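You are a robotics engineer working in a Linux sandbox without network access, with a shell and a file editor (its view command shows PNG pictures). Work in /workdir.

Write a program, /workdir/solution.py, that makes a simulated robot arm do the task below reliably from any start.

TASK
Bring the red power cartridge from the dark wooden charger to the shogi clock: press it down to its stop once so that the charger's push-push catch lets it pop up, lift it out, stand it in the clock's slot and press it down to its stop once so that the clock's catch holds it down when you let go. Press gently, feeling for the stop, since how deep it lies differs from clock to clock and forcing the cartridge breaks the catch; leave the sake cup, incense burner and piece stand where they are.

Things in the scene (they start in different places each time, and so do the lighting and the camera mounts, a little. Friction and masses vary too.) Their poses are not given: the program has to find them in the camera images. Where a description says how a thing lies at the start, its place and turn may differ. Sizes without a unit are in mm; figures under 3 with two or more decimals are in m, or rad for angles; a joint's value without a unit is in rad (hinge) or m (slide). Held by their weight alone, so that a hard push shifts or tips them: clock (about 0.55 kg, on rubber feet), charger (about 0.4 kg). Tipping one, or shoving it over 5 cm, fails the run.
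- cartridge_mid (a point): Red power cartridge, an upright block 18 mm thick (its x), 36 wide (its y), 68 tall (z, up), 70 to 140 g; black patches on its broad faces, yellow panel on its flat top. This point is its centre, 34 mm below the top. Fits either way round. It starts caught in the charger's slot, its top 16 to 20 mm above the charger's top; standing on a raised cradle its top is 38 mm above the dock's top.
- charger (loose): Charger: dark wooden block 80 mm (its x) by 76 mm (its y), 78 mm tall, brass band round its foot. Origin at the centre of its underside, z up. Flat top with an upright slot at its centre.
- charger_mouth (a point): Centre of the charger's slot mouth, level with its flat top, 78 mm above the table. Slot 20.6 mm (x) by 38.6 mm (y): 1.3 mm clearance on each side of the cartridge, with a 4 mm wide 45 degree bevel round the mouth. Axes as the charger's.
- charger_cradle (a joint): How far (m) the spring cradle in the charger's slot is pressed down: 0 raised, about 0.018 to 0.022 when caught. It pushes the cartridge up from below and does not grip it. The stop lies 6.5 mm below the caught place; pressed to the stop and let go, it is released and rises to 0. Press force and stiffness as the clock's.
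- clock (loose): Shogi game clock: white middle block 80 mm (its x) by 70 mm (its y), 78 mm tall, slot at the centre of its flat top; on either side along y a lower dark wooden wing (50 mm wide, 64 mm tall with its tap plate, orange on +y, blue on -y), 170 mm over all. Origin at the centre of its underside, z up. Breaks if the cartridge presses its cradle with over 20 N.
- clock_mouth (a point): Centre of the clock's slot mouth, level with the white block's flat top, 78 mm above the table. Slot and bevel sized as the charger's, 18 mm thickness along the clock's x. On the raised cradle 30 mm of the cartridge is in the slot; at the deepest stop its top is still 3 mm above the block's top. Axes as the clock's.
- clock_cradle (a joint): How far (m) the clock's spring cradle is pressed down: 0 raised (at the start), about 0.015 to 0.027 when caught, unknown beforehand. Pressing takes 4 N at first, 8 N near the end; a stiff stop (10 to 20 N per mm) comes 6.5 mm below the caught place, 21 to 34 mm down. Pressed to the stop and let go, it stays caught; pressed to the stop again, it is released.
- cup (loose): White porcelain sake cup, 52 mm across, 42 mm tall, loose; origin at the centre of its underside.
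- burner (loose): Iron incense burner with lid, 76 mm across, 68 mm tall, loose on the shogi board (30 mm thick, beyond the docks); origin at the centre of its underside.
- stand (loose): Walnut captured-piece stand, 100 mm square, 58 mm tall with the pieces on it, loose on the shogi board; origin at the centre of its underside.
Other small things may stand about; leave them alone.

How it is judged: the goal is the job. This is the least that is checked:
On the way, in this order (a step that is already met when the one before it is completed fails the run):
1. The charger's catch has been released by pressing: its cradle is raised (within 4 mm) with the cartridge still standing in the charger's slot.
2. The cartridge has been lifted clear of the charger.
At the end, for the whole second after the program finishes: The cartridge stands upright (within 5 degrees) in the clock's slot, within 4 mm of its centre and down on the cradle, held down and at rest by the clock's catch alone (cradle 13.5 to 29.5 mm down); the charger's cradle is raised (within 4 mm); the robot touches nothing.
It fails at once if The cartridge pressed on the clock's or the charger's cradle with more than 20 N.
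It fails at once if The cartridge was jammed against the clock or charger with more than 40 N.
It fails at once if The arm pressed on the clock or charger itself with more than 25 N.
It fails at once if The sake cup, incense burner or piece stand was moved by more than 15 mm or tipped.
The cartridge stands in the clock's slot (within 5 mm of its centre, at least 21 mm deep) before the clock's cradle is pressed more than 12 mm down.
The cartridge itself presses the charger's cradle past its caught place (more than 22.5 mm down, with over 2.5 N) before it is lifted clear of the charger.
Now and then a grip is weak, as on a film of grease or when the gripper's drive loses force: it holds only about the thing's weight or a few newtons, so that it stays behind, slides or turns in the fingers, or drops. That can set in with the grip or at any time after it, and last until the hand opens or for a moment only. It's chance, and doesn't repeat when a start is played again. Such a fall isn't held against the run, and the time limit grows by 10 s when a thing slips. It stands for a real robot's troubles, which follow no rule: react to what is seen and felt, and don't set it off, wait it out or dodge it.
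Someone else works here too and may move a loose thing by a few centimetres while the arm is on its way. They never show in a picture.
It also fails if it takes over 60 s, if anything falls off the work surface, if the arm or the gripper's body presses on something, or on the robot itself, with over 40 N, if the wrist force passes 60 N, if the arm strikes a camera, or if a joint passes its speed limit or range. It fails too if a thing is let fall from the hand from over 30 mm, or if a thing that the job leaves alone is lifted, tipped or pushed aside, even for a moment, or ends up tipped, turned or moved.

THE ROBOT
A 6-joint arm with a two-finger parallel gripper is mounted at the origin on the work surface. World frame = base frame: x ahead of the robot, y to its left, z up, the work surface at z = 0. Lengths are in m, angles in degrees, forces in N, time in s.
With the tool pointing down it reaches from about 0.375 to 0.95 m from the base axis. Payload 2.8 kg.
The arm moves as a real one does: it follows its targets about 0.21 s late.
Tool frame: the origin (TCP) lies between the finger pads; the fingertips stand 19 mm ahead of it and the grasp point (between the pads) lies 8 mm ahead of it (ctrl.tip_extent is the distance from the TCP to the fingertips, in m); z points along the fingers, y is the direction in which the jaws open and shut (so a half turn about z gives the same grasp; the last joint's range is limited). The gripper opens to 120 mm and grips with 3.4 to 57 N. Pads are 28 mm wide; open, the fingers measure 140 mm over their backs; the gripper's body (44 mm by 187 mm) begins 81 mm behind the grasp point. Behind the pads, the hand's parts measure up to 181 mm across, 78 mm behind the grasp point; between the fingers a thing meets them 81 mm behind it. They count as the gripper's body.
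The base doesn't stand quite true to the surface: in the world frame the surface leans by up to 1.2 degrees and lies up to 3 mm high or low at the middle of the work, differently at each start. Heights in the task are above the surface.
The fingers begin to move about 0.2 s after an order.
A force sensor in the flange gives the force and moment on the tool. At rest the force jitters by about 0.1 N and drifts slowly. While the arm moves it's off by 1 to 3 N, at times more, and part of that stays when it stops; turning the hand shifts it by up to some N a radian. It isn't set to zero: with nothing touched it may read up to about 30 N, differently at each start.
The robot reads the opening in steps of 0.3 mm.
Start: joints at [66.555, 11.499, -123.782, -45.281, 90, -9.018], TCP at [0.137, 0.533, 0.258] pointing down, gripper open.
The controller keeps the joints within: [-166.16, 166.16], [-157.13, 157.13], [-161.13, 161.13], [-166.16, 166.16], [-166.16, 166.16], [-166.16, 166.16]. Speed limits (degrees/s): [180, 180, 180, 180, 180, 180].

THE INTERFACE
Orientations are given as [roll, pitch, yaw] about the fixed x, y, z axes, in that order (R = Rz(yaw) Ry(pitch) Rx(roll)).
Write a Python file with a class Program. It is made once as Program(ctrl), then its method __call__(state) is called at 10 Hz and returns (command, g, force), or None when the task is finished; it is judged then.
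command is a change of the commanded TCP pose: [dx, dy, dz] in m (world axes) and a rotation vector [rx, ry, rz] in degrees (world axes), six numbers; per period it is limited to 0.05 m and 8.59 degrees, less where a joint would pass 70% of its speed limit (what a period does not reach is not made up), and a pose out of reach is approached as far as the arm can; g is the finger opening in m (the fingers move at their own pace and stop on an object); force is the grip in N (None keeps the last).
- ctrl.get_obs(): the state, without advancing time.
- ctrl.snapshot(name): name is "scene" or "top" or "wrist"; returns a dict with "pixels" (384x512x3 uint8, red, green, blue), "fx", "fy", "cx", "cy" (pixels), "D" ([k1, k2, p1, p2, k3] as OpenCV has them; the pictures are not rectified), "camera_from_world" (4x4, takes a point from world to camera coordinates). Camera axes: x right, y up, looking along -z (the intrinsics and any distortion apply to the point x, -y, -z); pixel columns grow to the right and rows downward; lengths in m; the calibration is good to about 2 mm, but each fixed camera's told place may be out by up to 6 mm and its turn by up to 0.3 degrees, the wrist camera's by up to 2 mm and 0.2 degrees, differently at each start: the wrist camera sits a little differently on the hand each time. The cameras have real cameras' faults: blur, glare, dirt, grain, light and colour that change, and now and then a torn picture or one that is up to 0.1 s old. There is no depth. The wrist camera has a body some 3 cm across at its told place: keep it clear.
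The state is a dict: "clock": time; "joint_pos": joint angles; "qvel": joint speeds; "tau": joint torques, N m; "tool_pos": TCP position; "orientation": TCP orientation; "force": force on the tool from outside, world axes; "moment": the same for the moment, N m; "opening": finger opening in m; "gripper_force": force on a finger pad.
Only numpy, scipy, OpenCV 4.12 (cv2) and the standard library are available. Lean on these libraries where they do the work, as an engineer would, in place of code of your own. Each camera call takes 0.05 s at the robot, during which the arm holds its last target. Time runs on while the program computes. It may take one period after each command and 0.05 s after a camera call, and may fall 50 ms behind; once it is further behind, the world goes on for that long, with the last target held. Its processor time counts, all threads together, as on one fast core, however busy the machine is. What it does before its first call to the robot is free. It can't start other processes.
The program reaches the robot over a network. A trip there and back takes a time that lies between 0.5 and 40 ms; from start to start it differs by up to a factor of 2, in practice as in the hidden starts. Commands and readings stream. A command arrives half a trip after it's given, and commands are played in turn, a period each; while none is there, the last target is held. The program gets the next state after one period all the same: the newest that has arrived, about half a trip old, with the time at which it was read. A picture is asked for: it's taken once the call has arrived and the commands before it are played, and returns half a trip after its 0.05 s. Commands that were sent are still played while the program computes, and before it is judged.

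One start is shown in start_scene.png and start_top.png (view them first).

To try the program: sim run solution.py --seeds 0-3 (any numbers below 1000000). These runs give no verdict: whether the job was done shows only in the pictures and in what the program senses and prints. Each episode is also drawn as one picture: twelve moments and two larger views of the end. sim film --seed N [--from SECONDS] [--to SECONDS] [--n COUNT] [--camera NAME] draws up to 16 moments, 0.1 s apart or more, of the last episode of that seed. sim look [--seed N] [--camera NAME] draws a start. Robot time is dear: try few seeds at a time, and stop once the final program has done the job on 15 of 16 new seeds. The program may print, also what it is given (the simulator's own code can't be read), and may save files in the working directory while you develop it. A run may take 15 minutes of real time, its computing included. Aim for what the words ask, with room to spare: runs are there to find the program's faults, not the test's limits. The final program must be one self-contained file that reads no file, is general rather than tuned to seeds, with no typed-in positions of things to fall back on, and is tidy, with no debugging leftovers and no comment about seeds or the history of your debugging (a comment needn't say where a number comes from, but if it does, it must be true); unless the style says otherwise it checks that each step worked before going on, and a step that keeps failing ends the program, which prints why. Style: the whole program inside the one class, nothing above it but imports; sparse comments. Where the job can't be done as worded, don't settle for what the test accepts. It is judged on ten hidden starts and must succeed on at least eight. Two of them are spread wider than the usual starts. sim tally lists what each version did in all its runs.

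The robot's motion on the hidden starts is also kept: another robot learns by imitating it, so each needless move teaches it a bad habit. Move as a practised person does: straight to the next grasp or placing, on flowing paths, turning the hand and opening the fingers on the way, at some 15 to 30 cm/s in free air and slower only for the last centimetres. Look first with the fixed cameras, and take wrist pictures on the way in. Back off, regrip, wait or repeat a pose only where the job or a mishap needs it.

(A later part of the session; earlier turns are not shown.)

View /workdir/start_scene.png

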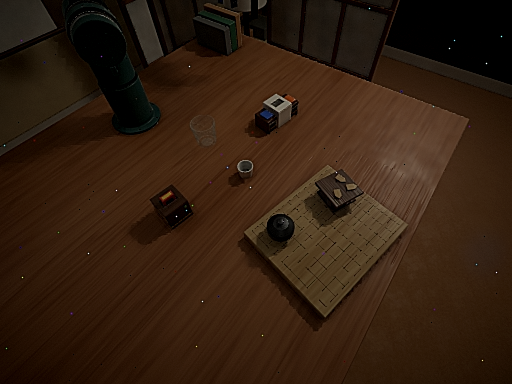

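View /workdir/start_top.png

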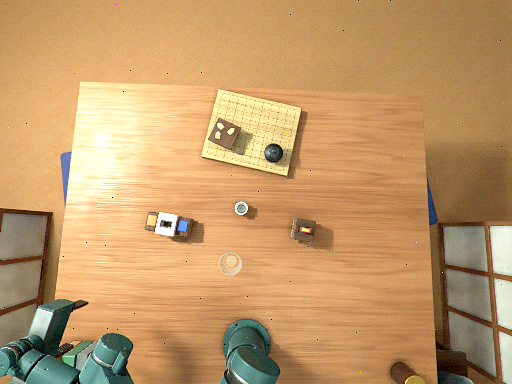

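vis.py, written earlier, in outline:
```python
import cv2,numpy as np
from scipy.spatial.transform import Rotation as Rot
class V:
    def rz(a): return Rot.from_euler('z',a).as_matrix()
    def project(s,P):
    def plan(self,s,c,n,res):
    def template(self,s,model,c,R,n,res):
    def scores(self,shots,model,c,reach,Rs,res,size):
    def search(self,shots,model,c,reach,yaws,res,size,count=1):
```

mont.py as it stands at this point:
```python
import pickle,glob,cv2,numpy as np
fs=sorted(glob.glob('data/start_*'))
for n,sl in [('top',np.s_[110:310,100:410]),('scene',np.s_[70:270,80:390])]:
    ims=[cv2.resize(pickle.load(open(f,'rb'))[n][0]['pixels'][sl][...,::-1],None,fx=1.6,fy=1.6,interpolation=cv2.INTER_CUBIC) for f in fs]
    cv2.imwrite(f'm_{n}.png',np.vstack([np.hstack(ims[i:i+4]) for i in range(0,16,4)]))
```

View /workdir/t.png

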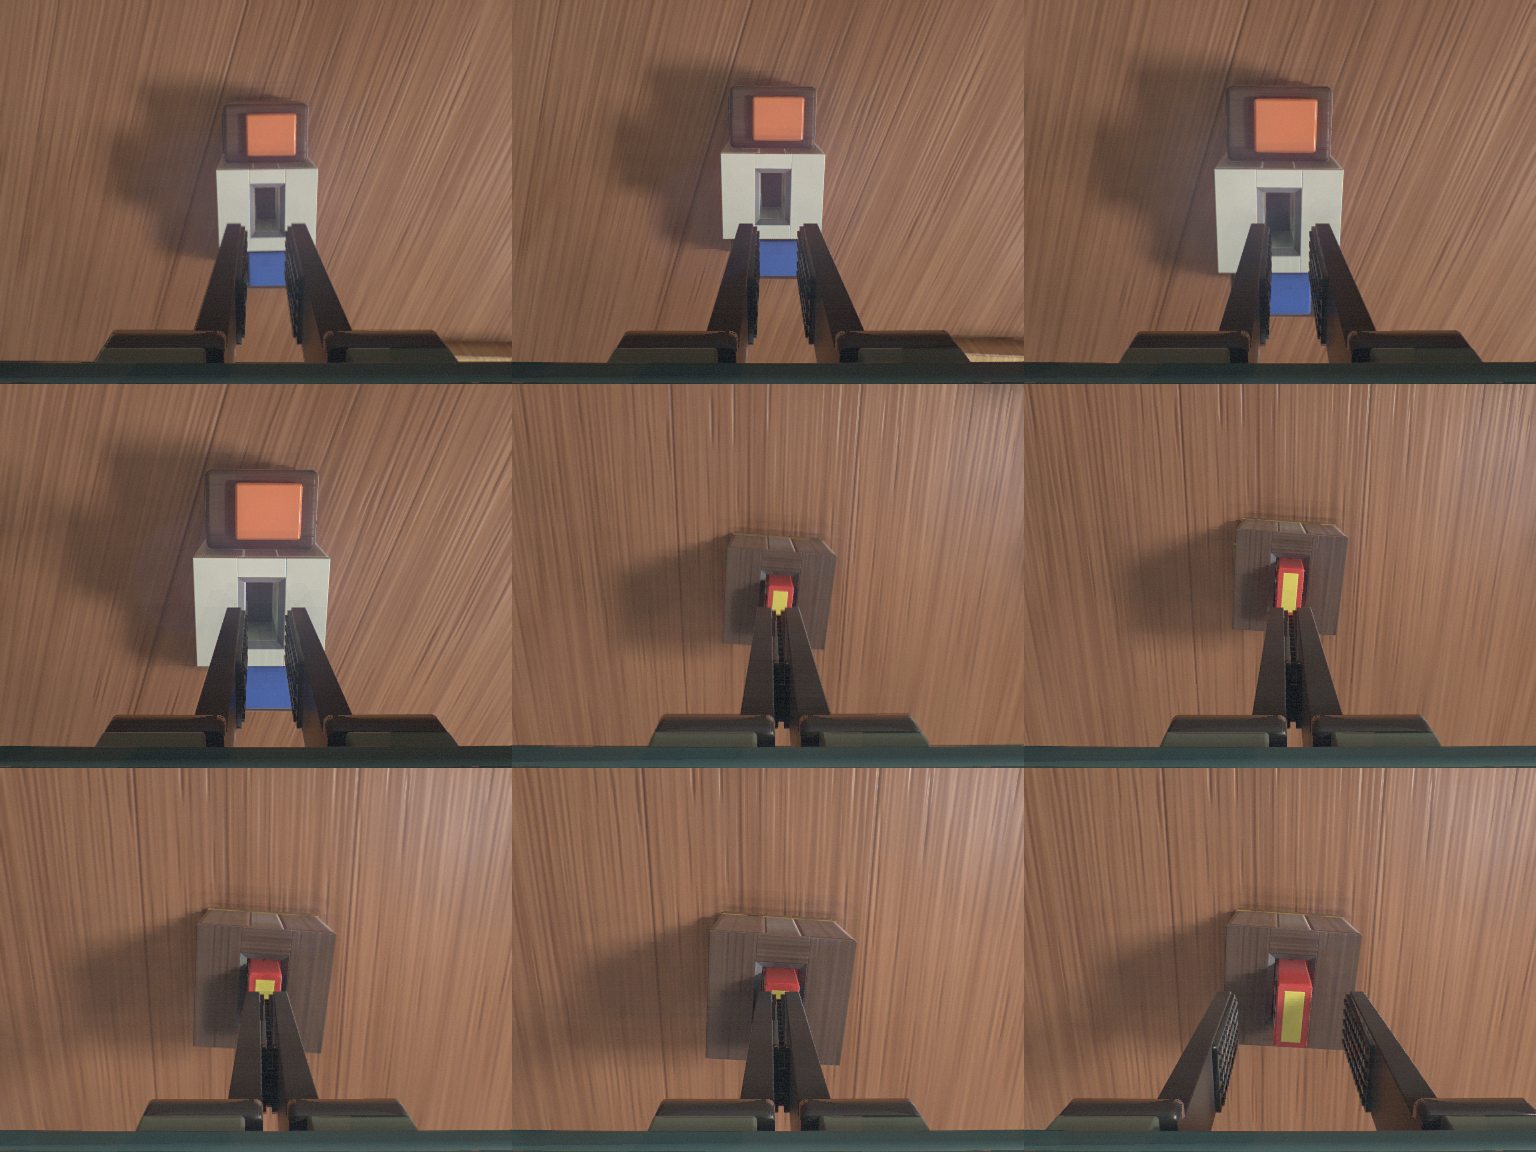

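```bash
cd /workdir; cat > rect.py <<'E'
import pickle,glob,cv2,numpy as np
from vis import V
v=V()
log,pics=pickle.load(open(sorted(glob.glob('data/probe_*'))[-1],'rb'))
def r(s,c,a,half,res):
    i,j=np.mgrid[-half:half:res,-half:half:res][:,:600,:600]
    P=np.array(c)+np.stack([j,-i,0*i],-1)@v.rz(a).T
    return cv2.remap(s['pixels'],v.project(s,P).astype(np.float32),None,cv2.INTER_CUBIC)
a=[r(pics[1][1],(.387,.249,.078),.314,.1,.2/600),r(pics[1][1],(.387,.249,.064),.314,.1,.2/600),r(pics[3][1],(.387,.249,.078),.314,.05,.1/600)]
b=[r(pics[5][1],(.411,-.192,.082),0,.05,.1/600),r(pics[5][1],(.411,-.192,.1),0,.05,.1/600),r(pics[8][1],(.411,-.192,.120),0,.05,.1/600)]
cv2.imwrite('t.png',np.vstack([np.hstack(a),np.hstack(b)])[...,::-1])
E
python3 rect.py
```

View /workdir/t.png

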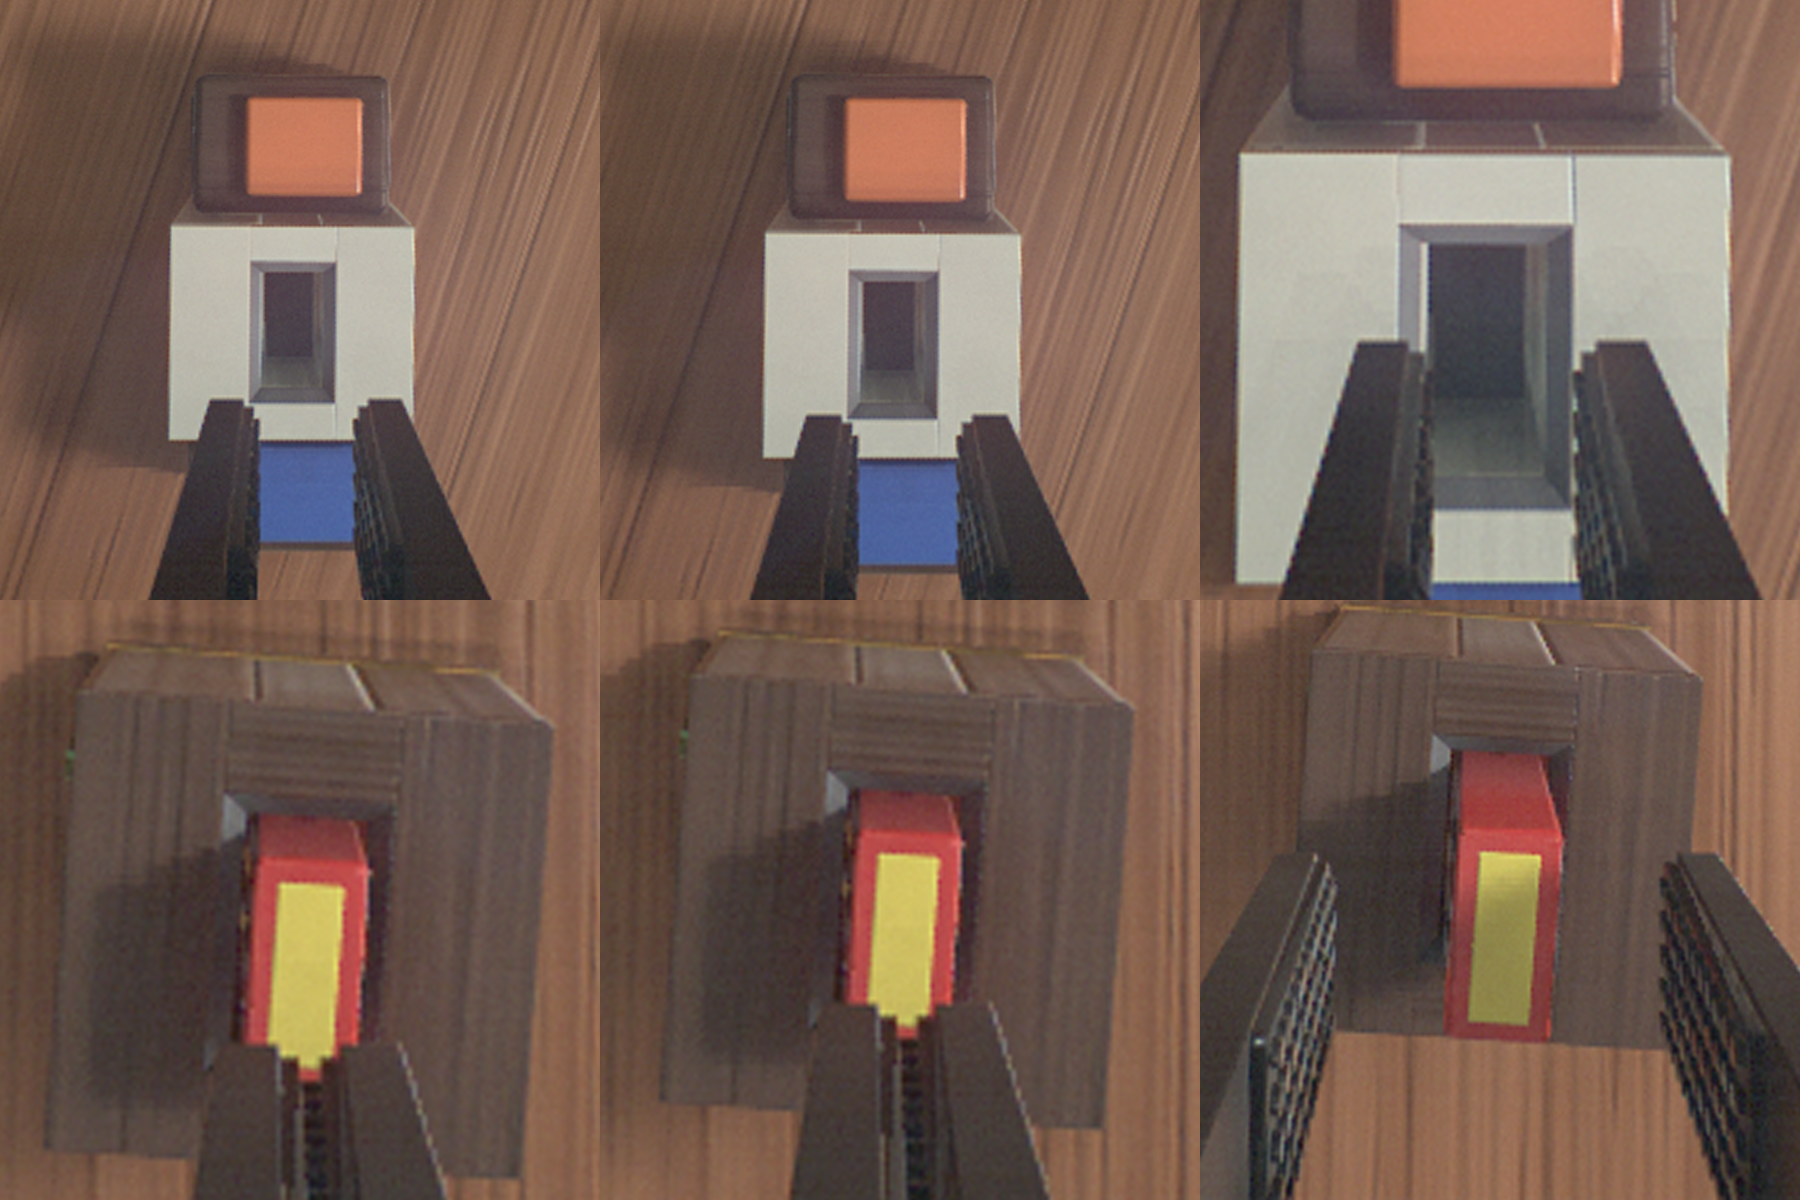

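```bash
cd /workdir; cat > solution.py <<'E'
from itertools import product
from types import SimpleNamespace

import cv2
import numpy as np
from scipy.optimize import least_squares
from scipy.spatial.transform import Rotation


class Program:
    """Moves the power cartridge from the charger to the shogi clock.

    The steps are generators that yield one command per period. Lengths are in m, angles in rad.
    A hand pose is (x, y, z, yaw, tilt); a dock's pose is (x, y, z, yaw) of its slot mouth.
    """

    class GiveUp(Exception):
        pass

    PERIOD = 0.1
    CRUISE = 0.28
    TRIES = 4
    START = np.array([0.137, 0.5327, 0.2575, np.radians(75.573), 0])  # the arm's first target
    UP = np.array([0, 0, 1.0, 0, 0])
    SIZE = np.array([0.018, 0.036, 0.068])
    DOCK_TOP = 0.078
    RAISED, CAUGHT = 0.038, 0.018  # the cartridge's top above a dock's top
    BITE = 0.028  # how far the fingertips reach down the cartridge
    FIRM, LIGHT = 30.0, 12.0

    CORNERS = np.array(list(product((-0.5, 0.5), repeat=3)))
    SQUARE = np.array([(-0.5, -0.5, 0), (0.5, -0.5, 0), (0.5, 0.5, 0), (-0.5, 0.5, 0)])
    TABLE, WOOD, WHITE, BLACK = (160, 108, 72), (75, 50, 40), (235, 230, 220), (40, 35, 35)
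    RED, YELLOW, ORANGE, BLUE = (200, 45, 40), (250, 215, 80), (240, 125, 60), (55, 90, 200)
    CHANNELS = np.array([(0.33, 0.33, 0.33), (1, -1.7, 0.7), (0.5, 0.5, -1)], np.float32)
    REDNESS, WHITENESS, DARKNESS = np.array([(0.5, -1, 0.5), (0, 0.5, 0.5), (-1, -0.3, 0.3)])

    def __init__(self, ctrl):
        cv2.setNumThreads(1)
        self.ctrl = ctrl
        self.tip = ctrl.tip_extent
        self.sent, self.aim, self.strokes = self.START.copy(), self.START.copy(), []
        self.jaw, self.grip = 0.12, self.FIRM
        self.state = self.mount = None
        self.held = None  # the cartridge's frame in the tool frame
        self.charger = SimpleNamespace(
            name="charger", pose=None, top=(0.080, 0.076, 0), rim=self.DARKNESS, half=0.05, turn=180,
            boxes=[((0, 0, -0.039), (0.080, 0.076, 0.078), self.WOOD)])
        self.clock = SimpleNamespace(
            name="clock", pose=None, top=(0.080, 0.070, 0), rim=self.WHITENESS, half=0.08, turn=360,
            boxes=[((0, 0, -0.049), (0.066, 0.170, 0.058), self.WOOD),
                   ((0.004, 0.06, -0.014), (0.038, 0.034, 0), self.ORANGE),
                   ((0.004, -0.06, -0.014), (0.038, 0.034, 0), self.BLUE),
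                   ((0, 0, -0.004), (0.080, 0.070, 0.008), self.WHITE),
                   ((0, 0, 0), (0.025, 0.043, 0), self.BLACK)])
        self.steps = self.job()

    def __call__(self, state):
        self.state = state
        try:
            return next(self.steps, None)
        except self.GiveUp as reason:
            print("Stopped:", reason)
            return None

    # The job

    def job(self):
        shots = [self.ctrl.snapshot(name) for name in ("top", "scene")]
        self.mount = self.ctrl.snapshot("wrist")["camera_from_world"] @ self.tool(self.ctrl.get_obs())
        self.survey(self.charger, self.CAUGHT, shots)
        self.survey(self.clock, None, shots)
        cartridge = yield from self.release_from_charger()
        for _ in range(self.TRIES):
            if (yield from self.pick(cartridge)) and (yield from self.stand_in_clock()):
                yield from self.latch_in_clock()
                print("Done: the clock's catch holds the cartridge.")
                return
            print("The cartridge got away; looking for it.")
            cartridge = yield from self.find_again()
        raise self.GiveUp("the cartridge keeps getting away")

    def release_from_charger(self):
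        dock = self.charger
        self.jaw = 0.0
        for _ in range(self.TRIES):
            yield from self.approach(dock, self.CAUGHT, lambda: self.over(dock, self.CAUGHT + 0.008))
            yield from self.press(dock, self.CAUGHT, 0.0055)
            self.stroke(self.over(dock, self.RAISED + 0.012), 0.7)
            yield from self.play()
            yield from self.clear_of(dock, self.RAISED)
            yield from self.set_jaw(0.046)
            height, cartridge = yield from self.inspect(dock)
            if height == self.RAISED:
                return cartridge
            print("The charger's catch has not let go.")
        raise self.GiveUp("the charger does not release the cartridge")

    def pick(self, cartridge):
        """Grasps the cartridge and starts the lift; tells whether it is between the fingers."""
        goal = self.grasp_for(cartridge)
        self.grip = self.FIRM
        self.stroke(goal, 0.7)
        yield from self.play()
        yield from self.until(lambda: self.off(goal) < 0.004, 0.6)
        self.jaw = 0.0
        yield from self.until(lambda: self.state["opening"] < self.SIZE[0] + 0.002, 1.0)
        yield self.tick()
        self.held = np.linalg.inv(self.hand(goal)) @ cartridge
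        self.last_held = cartridge[:3, 3]
        if self.empty():
            return False
        self.stroke(goal + 0.085 * self.UP, 1.1)
        yield from self.play(0.5, self.empty)
        return not self.empty()

    def stand_in_clock(self):
        """Carries the cartridge over and lets go of it; tells whether it stands in the slot."""
        dock = self.clock
        for _ in range(self.TRIES):
            yield from self.approach(dock, None, lambda: self.placing(0.008))
            if self.empty():
                return False
            if (yield from self.insert()):
                break
            print("The cartridge met the slot's rim.")
            self.grip = self.FIRM
        else:
            raise self.GiveUp("the cartridge does not go into the clock's slot")
        self.jaw, self.held = self.state["opening"] + 0.02, None
        yield self.tick()
        self.stroke(self.over(dock, self.RAISED + 0.008), 0.6)
        yield from self.play()
        yield from self.clear_of(dock, self.RAISED)
        height, _ = yield from self.inspect(dock)
        return height is not None

    def insert(self):
        """Lowers the cartridge onto the cradle, lightly held and slowly through the mouth."""
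        self.grip = self.LIGHT
        mouth = self.placing(0)[2]
        seat = mouth - (self.SIZE[2] - self.RAISED) - 0.002
        zero = self.state["force"][2]
        for _ in range(60):
            z, force = self.state["tool_pos"][2], self.state["force"][2] - zero
            if z < seat + 0.003 or (z < seat + 0.008 and force > 3):
                return True
            if force > 8:
                break
            lead = 0.0045 if z > mouth - 0.004 else 0.02
            self.lower(np.clip(self.aim[2] - max(z - lead, seat), 0, 0.005))
            yield self.tick()
        return False

    def latch_in_clock(self):
        dock = self.clock
        for _ in range(self.TRIES):
            self.stroke(self.over(dock, self.RAISED + 0.008), 0.3)
            yield from self.set_jaw(0.0)
            yield from self.play()
            yield from self.press(dock, self.RAISED, 0.0195)
            self.stroke(self.over(dock, self.RAISED + 0.03), 0.9)
            yield from self.play()
            yield from self.clear_of(dock, self.RAISED + 0.025)
            height, _ = yield from self.inspect(dock)
            if height is None:
                raise self.GiveUp("the cartridge is not seen in the clock after the press")
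            if height < self.RAISED:
                return
            print("The clock's catch has not caught.")
        raise self.GiveUp("the clock does not hold the cartridge down")

    def press(self, dock, height, travel):
        """Presses with shut fingertips: briskly over the sure travel, then creeping to the stop."""
        top = dock.pose[2] + height + self.tip
        free, loads, untouched = [self.state["force"][2]], [], self.state["tool_pos"][2]
        while True:
            z, force = self.state["tool_pos"][2], self.state["force"][2] - np.median(free[-5:])
            if force > 2 or (self.state["gripper_force"] > 0.4 and z < top + 0.006):
                loads.append(force)
            else:
                free.append(self.state["force"][2])
                untouched = z
            spring = np.median(loads[-10:-3]) if len(loads) > 5 else 7.0
            if force > np.clip(spring + 2.2, 9, 12):
                return
            if untouched < top - 0.008 or self.aim[2] < untouched - travel - 0.021:
                return
            self.lower(np.clip(self.aim[2] - (untouched - travel), 0.0002, 0.0025))
            yield self.tick()

    def approach(self, dock, height, goal):
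        """Flies to goal() over a dock, correcting from wrist pictures on the way down."""
        for _ in range(self.TRIES):
            self.fly(goal() + 0.05 * self.UP)
            yield from self.play(0.1, self.empty)
            if self.empty():
                return
            self.stroke(goal() + 0.012 * self.UP, 0.8)
            yield from self.play(0.5, self.empty)
            misses, before = 0, None
            for _ in range(10):
                if self.empty():
                    return
                if not self.sight(dock, height, before is None):
                    misses, before = misses + 1, None
                    if misses == 3:
                        break
                    yield self.tick()
                    continue
                target = goal()
                steady = before is not None and np.all(abs(target - before) < (0.002, 0.002, 0.004, 0.03, 0.03))
                before = target
                if steady:
                    self.stroke(target, 0.3)
                    yield from self.play()
                    yield from self.until(lambda: self.off(target[:2]) < 0.002, 0.8)
                    return
                self.fly(target + 0.006 * self.UP)
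                yield from self.play(0, self.empty)
            print(f"The {dock.name} is not where it was; looking again.")
            self.fly(self.aim + 0.1 * self.UP)
            yield from self.play()
            self.survey(dock, height, [self.ctrl.snapshot(name) for name in ("top", "scene")])
        raise self.GiveUp(f"the wrist camera does not find the {dock.name}")

    def find_again(self):
        self.brake()
        self.jaw, self.held = 0.06, None
        yield from self.play()
        raise self.GiveUp("lost")

    # Hand poses

    def over(self, dock, height):
        """Fingertips at a height over the slot, jaws across its thickness."""
        frames = [self.hand([*dock.pose[:2], dock.pose[2] + height + self.tip, dock.pose[3] + turn, 0])
                  for turn in (np.pi / 2, -np.pi / 2)]
        return self.easiest(frames)

    def placing(self, height):
        """The held cartridge upright, its foot at a height over the clock's slot."""
        centre = self.clock.pose[:3] + (0, 0, height + self.SIZE[2] / 2)
        return self.easiest([self.frame(centre, z=self.clock.pose[3] + turn) @ np.linalg.inv(self.held)
                             for turn in (0, np.pi)])

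    def grasp_for(self, cartridge):
        place = cartridge[:3, 3] + (0, 0, self.SIZE[2] / 2 - self.BITE + self.tip)
        yaw = np.arctan2(cartridge[1, 0], cartridge[0, 0])
        return self.easiest([self.hand([*place, yaw + turn, 0]) for turn in (np.pi / 2, -np.pi / 2)])

    def easiest(self, frames):
        """Of equivalent tool frames, the pose that turns the last joint least within its range."""
        poses = []
        for frame in frames:
            yaw = np.arctan2(frame[0, 1], -frame[1, 1])
            pose = np.array([*frame[:3, 3], yaw, np.arctan2(-frame[2, 0], -frame[2, 2])])
            pose[3] += 2 * np.pi * np.round(self.last_joint(pose) / (2 * np.pi))
            poses.append(pose)

        def cost(pose):
            turn = abs(self.last_joint(pose) - self.last_joint(self.aim))
            limit = np.radians(163 if turn < 0.5 else 150)
            return turn + abs(pose[3] - self.aim[3]) + 100 * (abs(self.last_joint(pose)) > limit)
        return min(poses, key=cost)

    def last_joint(self, pose):
        x, y, _ = self.apply(self.hand(pose), np.array([0, 0, -0.25]))
        return np.arctan2(y, x) - np.arcsin(min(1, 0.086 / np.hypot(x, y))) - pose[3]

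    # Motion: overlapping smooth strokes add up to one flowing path

    def stroke(self, target, duration, delay=0.0):
        count = max(1, round(duration / self.PERIOD))
        times = (np.arange(count) + 0.5) * self.PERIOD
        speed = np.sin(np.pi / 2 * np.minimum(np.minimum(times, times[::-1]) / min(0.7, duration / 2), 1))
        shares = np.r_[np.zeros(round(delay / self.PERIOD)), speed / speed.sum()]
        self.strokes.append(list(np.outer(shares, target - self.aim)))
        self.aim = np.array(target)

    def fly(self, target):
        """A stroke at cruising speed, bowed outward where it would pass close to the base."""
        start, change = self.aim, target - self.aim
        length = np.linalg.norm(change[:3])
        cruise = max(length / self.CRUISE, np.abs(change[3:]).sum() / 1.1)
        duration = max(0.3, cruise + min(0.5, np.sqrt(cruise)))
        self.stroke(target, duration)
        if length > 0.15:
            steps = np.array(self.strokes.pop())
            path = start + np.cumsum(steps, axis=0)
            bow = np.sin(np.pi * np.linalg.norm(path[:, :3] - start[:3], axis=1) / length)
            radius = np.hypot(path[:, 0], path[:, 1])
            lack = np.max((min(0.42, radius[0], radius[-1]) - radius) / np.maximum(bow, 0.3))
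            outward = path[radius.argmin(), :2] / radius.min()
            steps[:, :2] += np.outer(np.diff(bow, prepend=0), lack * outward)
            self.strokes.append(list(steps))

    def lower(self, distance):
        self.stroke(self.aim - distance * self.UP, self.PERIOD)

    def brake(self):
        step = sum((stroke[0] for stroke in self.strokes), np.zeros(5))
        self.strokes, self.aim = [[0.65 * step, 0.35 * step]], self.sent + step

    def tick(self):
        before = self.hand(self.sent)
        self.sent = self.sent + sum(stroke.pop(0) for stroke in self.strokes)
        self.strokes = [stroke for stroke in self.strokes if stroke]
        after = self.hand(self.sent)
        turn = Rotation.from_matrix(after[:3, :3] @ before[:3, :3].T).as_rotvec(degrees=True)
        if self.held is not None and not self.empty():
            self.last_held = (self.tool(self.state) @ self.held)[:3, 3]
        return np.r_[after[:3, 3] - before[:3, 3], turn], self.jaw, self.grip

    def play(self, leave=0.0, stop=lambda: False):
        while max(map(len, self.strokes), default=0) > round(leave / self.PERIOD) and not stop():
            yield self.tick()

    def until(self, condition, patience):
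        for _ in range(round(patience / self.PERIOD)):
            if condition():
                return
            yield self.tick()

    def set_jaw(self, opening):
        self.jaw = opening
        yield from self.until(lambda: abs(self.state["opening"] - opening) < 0.012, 1.0)

    def clear_of(self, dock, height):
        yield from self.until(lambda: self.state["tool_pos"][2] - self.tip > dock.pose[2] + height, 1.0)

    def off(self, place):
        return np.linalg.norm([a - b for a, b in zip(place, self.state["tool_pos"])])

    def empty(self):
        return self.held is not None and self.state["opening"] < 0.012

    # Seeing: templates drawn from box models find a thing, its edges then give the exact pose

    def survey(self, dock, height, shots):
        boxes = self.model(dock, height)
        yaws = np.radians(np.arange(0, dock.turn, 30))
        rough = self.match(shots, boxes, (0.58, 0, self.DOCK_TOP), (0.33, 0.56), yaws, 0.006, dock.half, 4)
        near = np.radians(np.arange(-28, 29, 7))
        fine = [self.match(shots, boxes, pose[:3], (0.012, 0.012), pose[3] + near, 0.003, dock.half)[0]
                for _, pose in rough]
        score, dock.pose = max(fine, key=lambda found: found[0])
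        if score < 0.25:
            raise self.GiveUp(f"the fixed cameras do not find the {dock.name}")

    def sight(self, dock, height, search):
        """Updates the dock's pose, and the cartridge's in the hand, from a wrist picture."""
        shot = self.wrist()
        pose = dock.pose
        if search:
            yaws = pose[3] + np.radians(np.arange(-32, 33, 8))
            score, pose = self.match([shot], self.model(dock, height), pose[:3], (0.07, 0.07), yaws,
                                     0.003, dock.half)[0]
            if score < 0.3:
                return False
        share, pose, _ = self.fit_dock(shot, dock, pose, height)
        if share < 0.55:
            return False
        dock.pose = pose
        return True

    def inspect(self, dock):
        """How high the cartridge stands in a dock and its frame, or None twice if it is not there."""
        for _ in range(self.TRIES):
            shot = self.wrist()
            found = {height: self.match([shot], self.model(dock, height), dock.pose[:3], (0.012, 0.012),
                                        dock.pose[3:], 0.0015, 0.05)[0]
                     for height in (None, 0.012, self.CAUGHT, 0.023, self.RAISED)}
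            height = max(found, key=lambda key: found[key][0])
            if height is not None:
                share, pose, cartridge = self.fit_dock(shot, dock, found[height][1], height)
                if share > 0.55:
                    dock.pose[[0, 1, 3]] = pose[[0, 1, 3]]
                    return height, cartridge
            yield self.tick()
        return None, None

    def model(self, dock, height):
        if height is None:
            return dock.boxes
        return dock.boxes + [((0, 0, height / 2), (0.018, 0.036, height), (140, 35, 32)),
                             ((0, 0, height), (0.018, 0.036, 0), self.RED),
                             ((0, 0, height), (0.010, 0.028, 0), self.YELLOW)]

    def wrist(self):
        """A wrist picture with a mask of what the hand and its load hide."""
        shot = dict(self.ctrl.snapshot("wrist"))
        shot["smooth"] = cv2.GaussianBlur(shot["pixels"].astype(np.float32), (0, 0), 0.8)
        shot["hidden"] = hidden = np.zeros(shot["pixels"].shape[:2], np.uint8)
        own = dict(shot, camera_from_world=self.mount)
        solids = [(0, 0, -0.085) + self.CORNERS * (0.046, 0.2, 0.03)]
        for side in (-1, 1):
            middle = (0, side * (self.state["opening"] / 2 + 0.005), self.tip - 0.05)
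            solids.append(middle + self.CORNERS * (0.032, 0.014, 0.1))
        if self.held is not None:
            self.fit_held(own)
            solids.append(self.apply(self.held, self.CORNERS * (self.SIZE + 0.003)))
        for solid in solids:
            cv2.fillConvexPoly(hidden, cv2.convexHull(self.project(own, solid).astype(np.int32)), 1)
        shot["pixels"] = shot["pixels"].copy()
        shot["pixels"][hidden > 0] = np.median(shot["pixels"][::8, ::8], axis=(0, 1))
        return shot

    def fit_dock(self, shot, dock, pose, height):
        eye = self.apply(np.linalg.inv(self.frame(pose[:3], z=pose[3])), self.eye(shot))
        # The charger's top shows no clear edge against its own side faces.
        seen_from = (-eye[1], eye[0], eye[1], -eye[0])
        rim = [side for side in range(4) if dock is self.clock or seen_from[side] < 0.04]

        def outline(x):
            frame = self.frame(x[:3], z=x[3])
            quads = [(self.SQUARE * dock.top, dock.rim, rim)]
            if dock is self.clock and height is None:
                quads.append((self.SQUARE * (0.0286, 0.0466, 0), -self.WHITENESS, range(4)))
            if height is not None:
                top = (x[4], x[5], height)
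                quads.append((top + self.SQUARE * self.SIZE, self.REDNESS, (1, 3)))
                quads.append((top + self.SQUARE * (0.010, 0.028, 0), -self.REDNESS, range(4)))
            return [(self.apply(frame, quad), colour, sides) for quad, colour, sides in quads]

        share, x = self.fit(shot, outline, np.r_[pose, 0, 0], (0.02, 0.02, 0.01, 0.3, 0.001, 0.001), (10, 5, 3))
        offset = (x[4], x[5], (height or 0) - self.SIZE[2] / 2)
        return share, x[:4], self.frame(x[:3], z=x[3]) @ self.frame(offset)

    def fit_held(self, shot):
        """Follows the cartridge as it slides or turns between the pads."""
        def frame(x):
            moved = self.frame(y=x[3]) @ self.held
            moved[:3, 3] += x[:3]
            return moved

        outline = self.cartridge_outline(shot, self.held)
        share, x = self.fit(shot, lambda x: outline(frame(x)), np.zeros(4), (0.002, 0.002, 0.01, 0.03), (30, 6, 3))
        if share > 0.55:
            self.held = frame(x)

    def cartridge_outline(self, shot, guess):
        """The cartridge's silhouette and panel as seen near a guess, as a function of its frame."""
        eye = self.apply(np.linalg.inv(guess), self.eye(shot))
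        quads = []
        for axis in np.flatnonzero(abs(eye) > self.SIZE / 2):
            quad = np.roll(self.SQUARE + (0, 0, 0.5 * np.sign(eye[axis])), axis + 1, axis=1)
            across = (quad + np.roll(quad, -1, axis=0)) * (np.arange(3) != axis)
            quads.append((quad * self.SIZE, self.REDNESS, np.flatnonzero(across @ eye < abs(across) @ self.SIZE / 2)))
        if eye[2] > self.SIZE[2]:
            quads.append((self.SQUARE * (0.010, 0.028, 0) + (0, 0, self.SIZE[2] / 2), -self.REDNESS, range(4)))
        return lambda frame: [(self.apply(frame, quad), colour, sides) for quad, colour, sides in quads]

    def fit(self, shot, outline, guess, spread, spans):
        """Fits outline(x), a list of (quad, inside colour, sides), to the picture's edges.

        Returns the share of the visible outline that lies on an edge, and x.
        """
        along = np.linspace(0.14, 0.86, 6)[:, None]
        spread = np.array(spread)

        def points(u):
            ends = np.array([(quad[i], quad[(i + 1) % 4])
                             for quad, _, sides in outline(guess + u * spread) for i in sides])
            return self.project(shot, ends[:, :1] * (1 - along) + ends[:, 1:] * along)

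        def sample(image, places, border):
            flat = places.reshape(len(places), -1, 2).astype(np.float32)
            values = cv2.remap(image, flat, None, cv2.INTER_LINEAR, borderMode=border, borderValue=1)
            return values.reshape(places.shape[:-1] + image.shape[2:])

        u = np.zeros(len(guess))
        for span in spans:
            edges = [(quad.mean(0), colour) for quad, colour, sides in outline(guess + u * spread) for _ in sides]
            middles, colours = map(np.array, zip(*edges))
            at = points(u)
            pitch = at[:, 1] - at[:, 0]
            normal = pitch[:, ::-1] * (1, -1) / np.linalg.norm(pitch, axis=1, keepdims=True)
            normal *= np.sign(np.sum(normal * (self.project(shot, middles) - at[:, 0]), 1, keepdims=True))
            offsets = np.arange(-span, span + 0.01, span / 24)
            lines = at[:, :, None] + offsets[:, None] * normal[:, None, None]
            profile = np.mean([sample(shot["smooth"], lines + k * pitch[:, None, None], cv2.BORDER_REPLICATE)
                               for k in np.linspace(-0.4, 0.4, 5)], axis=0)
            slope = np.gradient(np.einsum("epoc,ec->epo", profile, colours), offsets, axis=2)
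            hidden = sample(shot["hidden"], lines, cv2.BORDER_CONSTANT) > 0
            slope = np.where(hidden, 0, slope) * np.exp(-0.5 * (offsets / span) ** 2)
            peak = slope.max(2, keepdims=True)
            crest = np.maximum(slope - 0.6 * peak, 0) * (abs(offsets - offsets[slope.argmax(2)][..., None]) < 2)
            found = (crest * offsets).sum(2) / (crest.sum(2) + 1e-9)
            visible = ~hidden[..., len(offsets) // 2]
            good = visible & (peak[..., 0] > 1)
            if good.sum() < 10:
                return 0.0, guess

            def errors(u):
                return (np.sum((points(u) - at) * normal[:, None], axis=2) - found)[good]
            u = least_squares(lambda u: np.r_[errors(u), u], u, loss="cauchy", f_scale=span / 5, max_nfev=8,
                              ftol=1e-3).x
        return np.sum(abs(errors(u)) < 1.3) / visible.sum(), guess + u * spread

    def match(self, shots, boxes, centre, reach, yaws, cell, half, count=1):
        """The best (score, pose) pairs for a box model, from plan views at the height of centre."""
        centre, n, k = np.array(centre), int(half / cell), (np.array(reach) / cell).astype(int)
        i, j = np.mgrid[-k[0] - n:k[0] + n + 1, -k[1] - n:k[1] + n + 1] * cell
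        scores = np.zeros((len(yaws), *(2 * k + 1)))
        for shot in shots:
            where = self.project(shot, centre + np.stack([i, j, 0 * i], -1)).astype(np.float32)
            plan = cv2.remap(shot["pixels"], where, None, cv2.INTER_LINEAR, borderMode=cv2.BORDER_REPLICATE)
            plan = cv2.transform(plan.astype(np.float32), self.CHANNELS)
            for total, yaw in zip(scores, yaws):
                template = self.template(boxes, self.eye(shot) - centre, yaw, n, cell)
                score = cv2.matchTemplate(plan, template, cv2.TM_CCOEFF_NORMED)
                total += (0.7 * cv2.dilate(score, None) + 0.3 * score) / len(shots)
        found, gap = [], int(0.05 / cell)
        for _ in range(count):
            turn, row, column = np.unravel_index(scores.argmax(), scores.shape)
            place = centre + np.array([row - k[0], column - k[1], 0]) * cell
            found.append((scores[turn, row, column], np.r_[place, yaws[turn]]))
            scores[:, max(row - gap, 0):row + gap, max(column - gap, 0):column + gap] = -1
        return found

    def template(self, boxes, eye, yaw, n, cell):
        size, turn = 2 * n + 1, self.frame(z=yaw)
        image = np.full((3 * size, 3 * size, 3), self.TABLE, np.uint8)
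        for middle, extent, colour in boxes:
            corners = self.apply(turn, middle + self.CORNERS * extent)
            flat = eye + (corners - eye) * eye[2] / (eye[2] - corners[:, 2:])
            pixels = ((flat[:, 1::-1] / cell + n) * 3 + 1) * 16
            cv2.fillConvexPoly(image, cv2.convexHull(pixels.astype(np.int32)), colour, shift=4)
        small = cv2.resize(image, (size, size), interpolation=cv2.INTER_AREA)
        return cv2.transform(small.astype(np.float32), self.CHANNELS)

    # Geometry

    @staticmethod
    def frame(place=(0, 0, 0), x=0.0, y=0.0, z=0.0):
        frame = np.eye(4)
        frame[:3, :3], frame[:3, 3] = Rotation.from_euler("xyz", (x, y, z)).as_matrix(), place
        return frame

    def hand(self, pose):
        return self.frame(pose[:3], np.pi, pose[4], pose[3])

    def tool(self, state):
        return self.frame(state["tool_pos"], *np.radians(state["orientation"]))

    @staticmethod
    def apply(frame, points):
        return points @ frame[:3, :3].T + frame[:3, 3]

    @staticmethod
    def eye(shot):
        return np.linalg.inv(shot["camera_from_world"])[:3, 3]

    def project(self, shot, points):
        seen = self.apply(shot["camera_from_world"], points)
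        depth = np.maximum(-seen[..., 2], 0.005)
        x, y = seen[..., 0] / depth, -seen[..., 1] / depth
        k1, k2, p1, p2, k3 = shot["D"]
        r = np.minimum(x * x + y * y, 1.5)  # the distortion polynomial folds back far outside the picture
        radial = 1 + r * (k1 + r * (k2 + r * k3))
        return np.stack([shot["fx"] * (x * radial + 2 * p1 * x * y + p2 * (r + 2 * x * x)) + shot["cx"],
                         shot["fy"] * (y * radial + 2 * p2 * x * y + p1 * (r + 2 * y * y)) + shot["cy"]], -1)
E
cat > wrap.txt <<'E'

import pickle,time,sys
Base=Program
class Program(Base):
    def __init__(s,ctrl):
        s.log=[];s.pics=[];s.fits=[];s.ev=[]
        class C:
            tip_extent=ctrl.tip_extent
            get_obs=staticmethod(ctrl.get_obs)
            @staticmethod
            def snapshot(n):
                r=ctrl.snapshot(n); s.pics.append((n,r,s.state)); return r
        Base.__init__(s,C)
    def fit(s,shot,outline,guess,spread,spans):
        sh,x=Base.fit(s,shot,outline,guess,spread,spans)
        s.fits.append((len(s.pics)-1,[(s.project(shot,q),list(sd)) for q,_,sd in outline(x)]))
        s.ev.append('%.1f pic%d %s %.2f %s'%(s.state['clock'],len(s.pics)-1,sys._getframe(1).f_code.co_name,sh,np.round(x*1000,1).tolist()))
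        return sh,x
    def match(s,*a,**k):
        r=Base.match(s,*a,**k); s.ev.append('m%.2f'%r[0][0]); return r
    def __call__(s,st):
        try: r=Base.__call__(s,st)
        except Exception:
            import traceback; print(traceback.format_exc()); r=None
        g=s.steps;ph=[]
        while g is not None: ph.append(g.gi_code.co_name); g=g.gi_yieldfrom
        r=s.hook(r,ph)
        s.log.append((st,s.sent.copy(),s.jaw,'/'.join(ph[1:])))
        if r is None:
            n='run_%d'%(time.time_ns()//1000000%10**9); print(n)
            pickle.dump((s.log,s.pics,s.fits,s.ev),open('/workdir/data/%s.pkl'%n,'wb'))
        return r
    def hook(s,r,ph): return r
E
cat > show.py <<'E'
import pickle,glob,cv2,numpy as np,sys,itertools
np.set_printoptions(precision=1,suppress=True,linewidth=200)
mode=sys.argv[1]
fs=['data/run_%s.pkl'%a for a in sys.argv[2:] if len(a)>3] or sorted(glob.glob('data/run_*'))[-int((sys.argv[2:] or [1])[0]):]
for f in fs:
  log,pics,fits,ev=pickle.load(open(f,'rb')); print('==',f)
  if 'l' in mode:
    for st,p,g,ph in log:
        print('%.2f'%st['clock'],ph[-28:],st['tool_pos']*1000,(st['tool_pos']-p[:3])*1000,st['force'],'%.1f %.1f'%(st['opening']*1000,st['gripper_force']))
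  if 'e' in mode: print(''.join(e+(' ' if e[0]=='m' else '\n') for e in ev))
  if 's' in mode:
    i=0;o=[]
    for k,g in itertools.groupby(log,lambda l:'press' if 'press' in l[3] else 'insert' if 'insert' in l[3] else 'pick' if 'pick' in l[3] else ''):
        n=len(list(g))
        if k:
            F=np.array([l[0]['force'] for l in log[i:i+n+5]]);F=F-np.median(F[:4],0)
            z=[l[0]['tool_pos'][2] for l in log[i:i+n+3] if l[0]['gripper_force']>.4 and l[0]['force'][2]-log[i][0]['force'][2]>1] or [0]
            o.append('%s %.1fs z%.1f/%.1f xy%.1f'%(k,n/10,F[:,2].max(),F[:,2].min(),np.hypot(*F[:,:2].T).max())+(' d%.1f'%(np.ptp(z)*1000) if k=='press' else ''))
        i+=n
    print(' | '.join(o),'q6 %.0f'%max(abs(l[0]['joint_pos'][5]) for l in log),'pics',len(pics))
  if 'p' in mode:
    ims=[]
    for i,(n,s,st) in enumerate(pics):
        if i<3: continue
        im=cv2.resize(s['pixels'][...,::-1],None,fx=2,fy=2,interpolation=cv2.INTER_CUBIC)
        for k,qs in fits:
            if k==i:
                for q,sd in qs:
                    q=((q*2+.5)*16).astype(int)
                    for j in sd: cv2.line(im,tuple(map(int,q[j])),tuple(map(int,q[(j+1)%4])),(0,255,0),1,cv2.LINE_AA,4)
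        im=im[200:720,280:780].copy() if n=='wrist' and 'w' not in mode else cv2.resize(im,(500,520 if 'w' not in mode else 375))
        cv2.putText(im,'%d %.1f'%(i,st['clock']),(5,20),0,.7,(255,255,255),2); ims.append(im)
    ims=ims[-20:]
    while len(ims)%4: ims.append(ims[0]*0)
    cv2.imwrite('t.png',np.vstack([np.hstack(ims[i:i+4]) for i in range(0,len(ims),4)]))
E
cat > tsurvey.py <<'E'
import glob,pickle,time,numpy as np,types
from solution import Program
np.set_printoptions(precision=3,suppress=True)
class P(Program):
    def match(s,*a,**k):
        r=Program.match(s,*a,**k); s.sc.append([x[0] for x in r]); return r
p=P(types.SimpleNamespace(tip_extent=.019))
S=[[d['top'][1],d['scene'][1]] for d in (pickle.load(open(f,'rb')) for f in sorted(glob.glob('data/start_*')))]
S+=[[x[1] for x in pickle.load(open(f,'rb'))[1][:2]] for f in sorted(glob.glob('data/run_*'))]
for sh in S:
    for d,h in((p.charger,.018),(p.clock,None)):
        p.sc=[];t=time.process_time();p.survey(d,h,sh)
        print(np.round(p.sc[0],2),np.round([x[0] for x in p.sc[1:]],2),d.pose[:2],round(np.degrees(d.pose[3])),'%.2f'%(time.process_time()-t),end=' | ')
    print()
E
OMP_NUM_THREADS=1 python3 tsurvey.py
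```

```text
[0.74 0.31 0.3  0.3 ] [0.75 0.17 0.24 0.29] [ 0.412 -0.192] 0 0.10 | [0.65 0.37 0.35 0.32] [0.77 0.35 0.29 0.32] [0.385 0.249] 16 0.16 | 
[0.42 0.42 0.3  0.29] [0.45 0.49 0.33 0.29] [0.559 0.372] 9 0.09 | [0.72 0.38 0.34 0.33] [0.81 0.42 0.34 0.33] [ 0.532 -0.165] 344 0.15 | 
[0.48 0.38 0.29 0.29] [0.58 0.41 0.31 0.23] [0.538 0.285] 164 0.09 | [0.66 0.39 0.38 0.33] [0.88 0.42 0.38 0.32] [ 0.499 -0.231] 344 0.15 | 
[0.63 0.35 0.3  0.28] [0.68 0.31 0.24 0.37] [ 0.424 -0.204] -14 0.09 | [0.84 0.34 0.34 0.33] [0.85 0.33 0.34 0.32] [0.424 0.288] 0 0.15 | 
[0.64 0.33 0.3  0.26] [0.7  0.4  0.2  0.24] [ 0.628 -0.261] -21 0.09 | [0.72 0.34 0.32 0.31] [0.82 0.35 0.33 0.32] [0.541 0.186] -7 0.16 | 
[0.5  0.39 0.33 0.27] [0.66 0.42 0.36 0.18] [0.526 0.276] -14 0.10 | [0.7  0.39 0.36 0.35] [0.89 0.42 0.37 0.34] [ 0.565 -0.195] 344 0.16 | 
[0.56 0.41 0.3  0.29] [0.66 0.41 0.27 0.27] [0.622 0.27 ] -7 0.09 | [0.78 0.39 0.37 0.31] [0.84 0.44 0.36 0.31] [ 0.568 -0.234] -7 0.15 | 
[0.64 0.48 0.3  0.29] [0.79 0.48 0.23 0.23] [ 0.502 -0.327] 14 0.09 | [0.73 0.36 0.34 0.34] [0.84 0.37 0.34 0.35] [0.46  0.153] -14 0.15 | 
[0.51 0.28 0.25 0.24] [0.49 0.29 0.19 0.23] [ 0.478 -0.144] 23 0.09 | [0.63 0.34 0.32 0.3 ] [0.69 0.33 0.32 0.32] [0.46 0.39] 14 0.15 | 
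[0.51 0.36 0.32 0.31] [0.58 0.36 0.15 0.28] [0.559 0.282] -7 0.09 | [0.73 0.38 0.37 0.31] [0.86 0.36 0.39 0.31] [ 0.493 -0.15 ] 14 0.15 | 
[0.63 0.39 0.32 0.29] [0.73 0.37 0.45 0.28] [0.436 0.156] 14 0.09 | [0.67 0.39 0.38 0.33] [0.88 0.46 0.36 0.32] [ 0.49  -0.321] -14 0.15 | 
[0.45 0.29 0.26 0.26] [0.57 0.38 0.22 0.17] [0.514 0.198] 164 0.09 | [0.69 0.38 0.37 0.33] [0.82 0.43 0.34 0.36] [ 0.514 -0.312] 344 0.15 | 
[0.66 0.34 0.27 0.27] [0.73 0.4  0.21 0.18] [ 0.598 -0.288] -14 0.09 | [0.64 0.35 0.34 0.32] [0.81 0.35 0.32 0.32] [0.613 0.132] -14 0.15 | 
[0.61 0.29 0.28 0.25] [0.64 0.38 0.24 0.26] [ 0.625 -0.252] 157 0.09 | [0.73 0.35 0.35 0.34] [0.82 0.35 0.36 0.34] [0.529 0.237] -7 0.16 | 
[0.67 0.32 0.32 0.29] [0.77 0.33 0.22 0.43] [0.472 0.141] -7 0.09 | [0.68 0.4  0.35 0.32] [0.85 0.44 0.34 0.32] [ 0.487 -0.285] 344 0.17 | 
[0.67 0.33 0.32 0.31] [0.73 0.37 0.29 0.43] [ 0.475 -0.168] 7 0.10 | [0.64 0.35 0.32 0.31] [0.81 0.34 0.3  0.33] [0.454 0.327] 14 0.17 |
```

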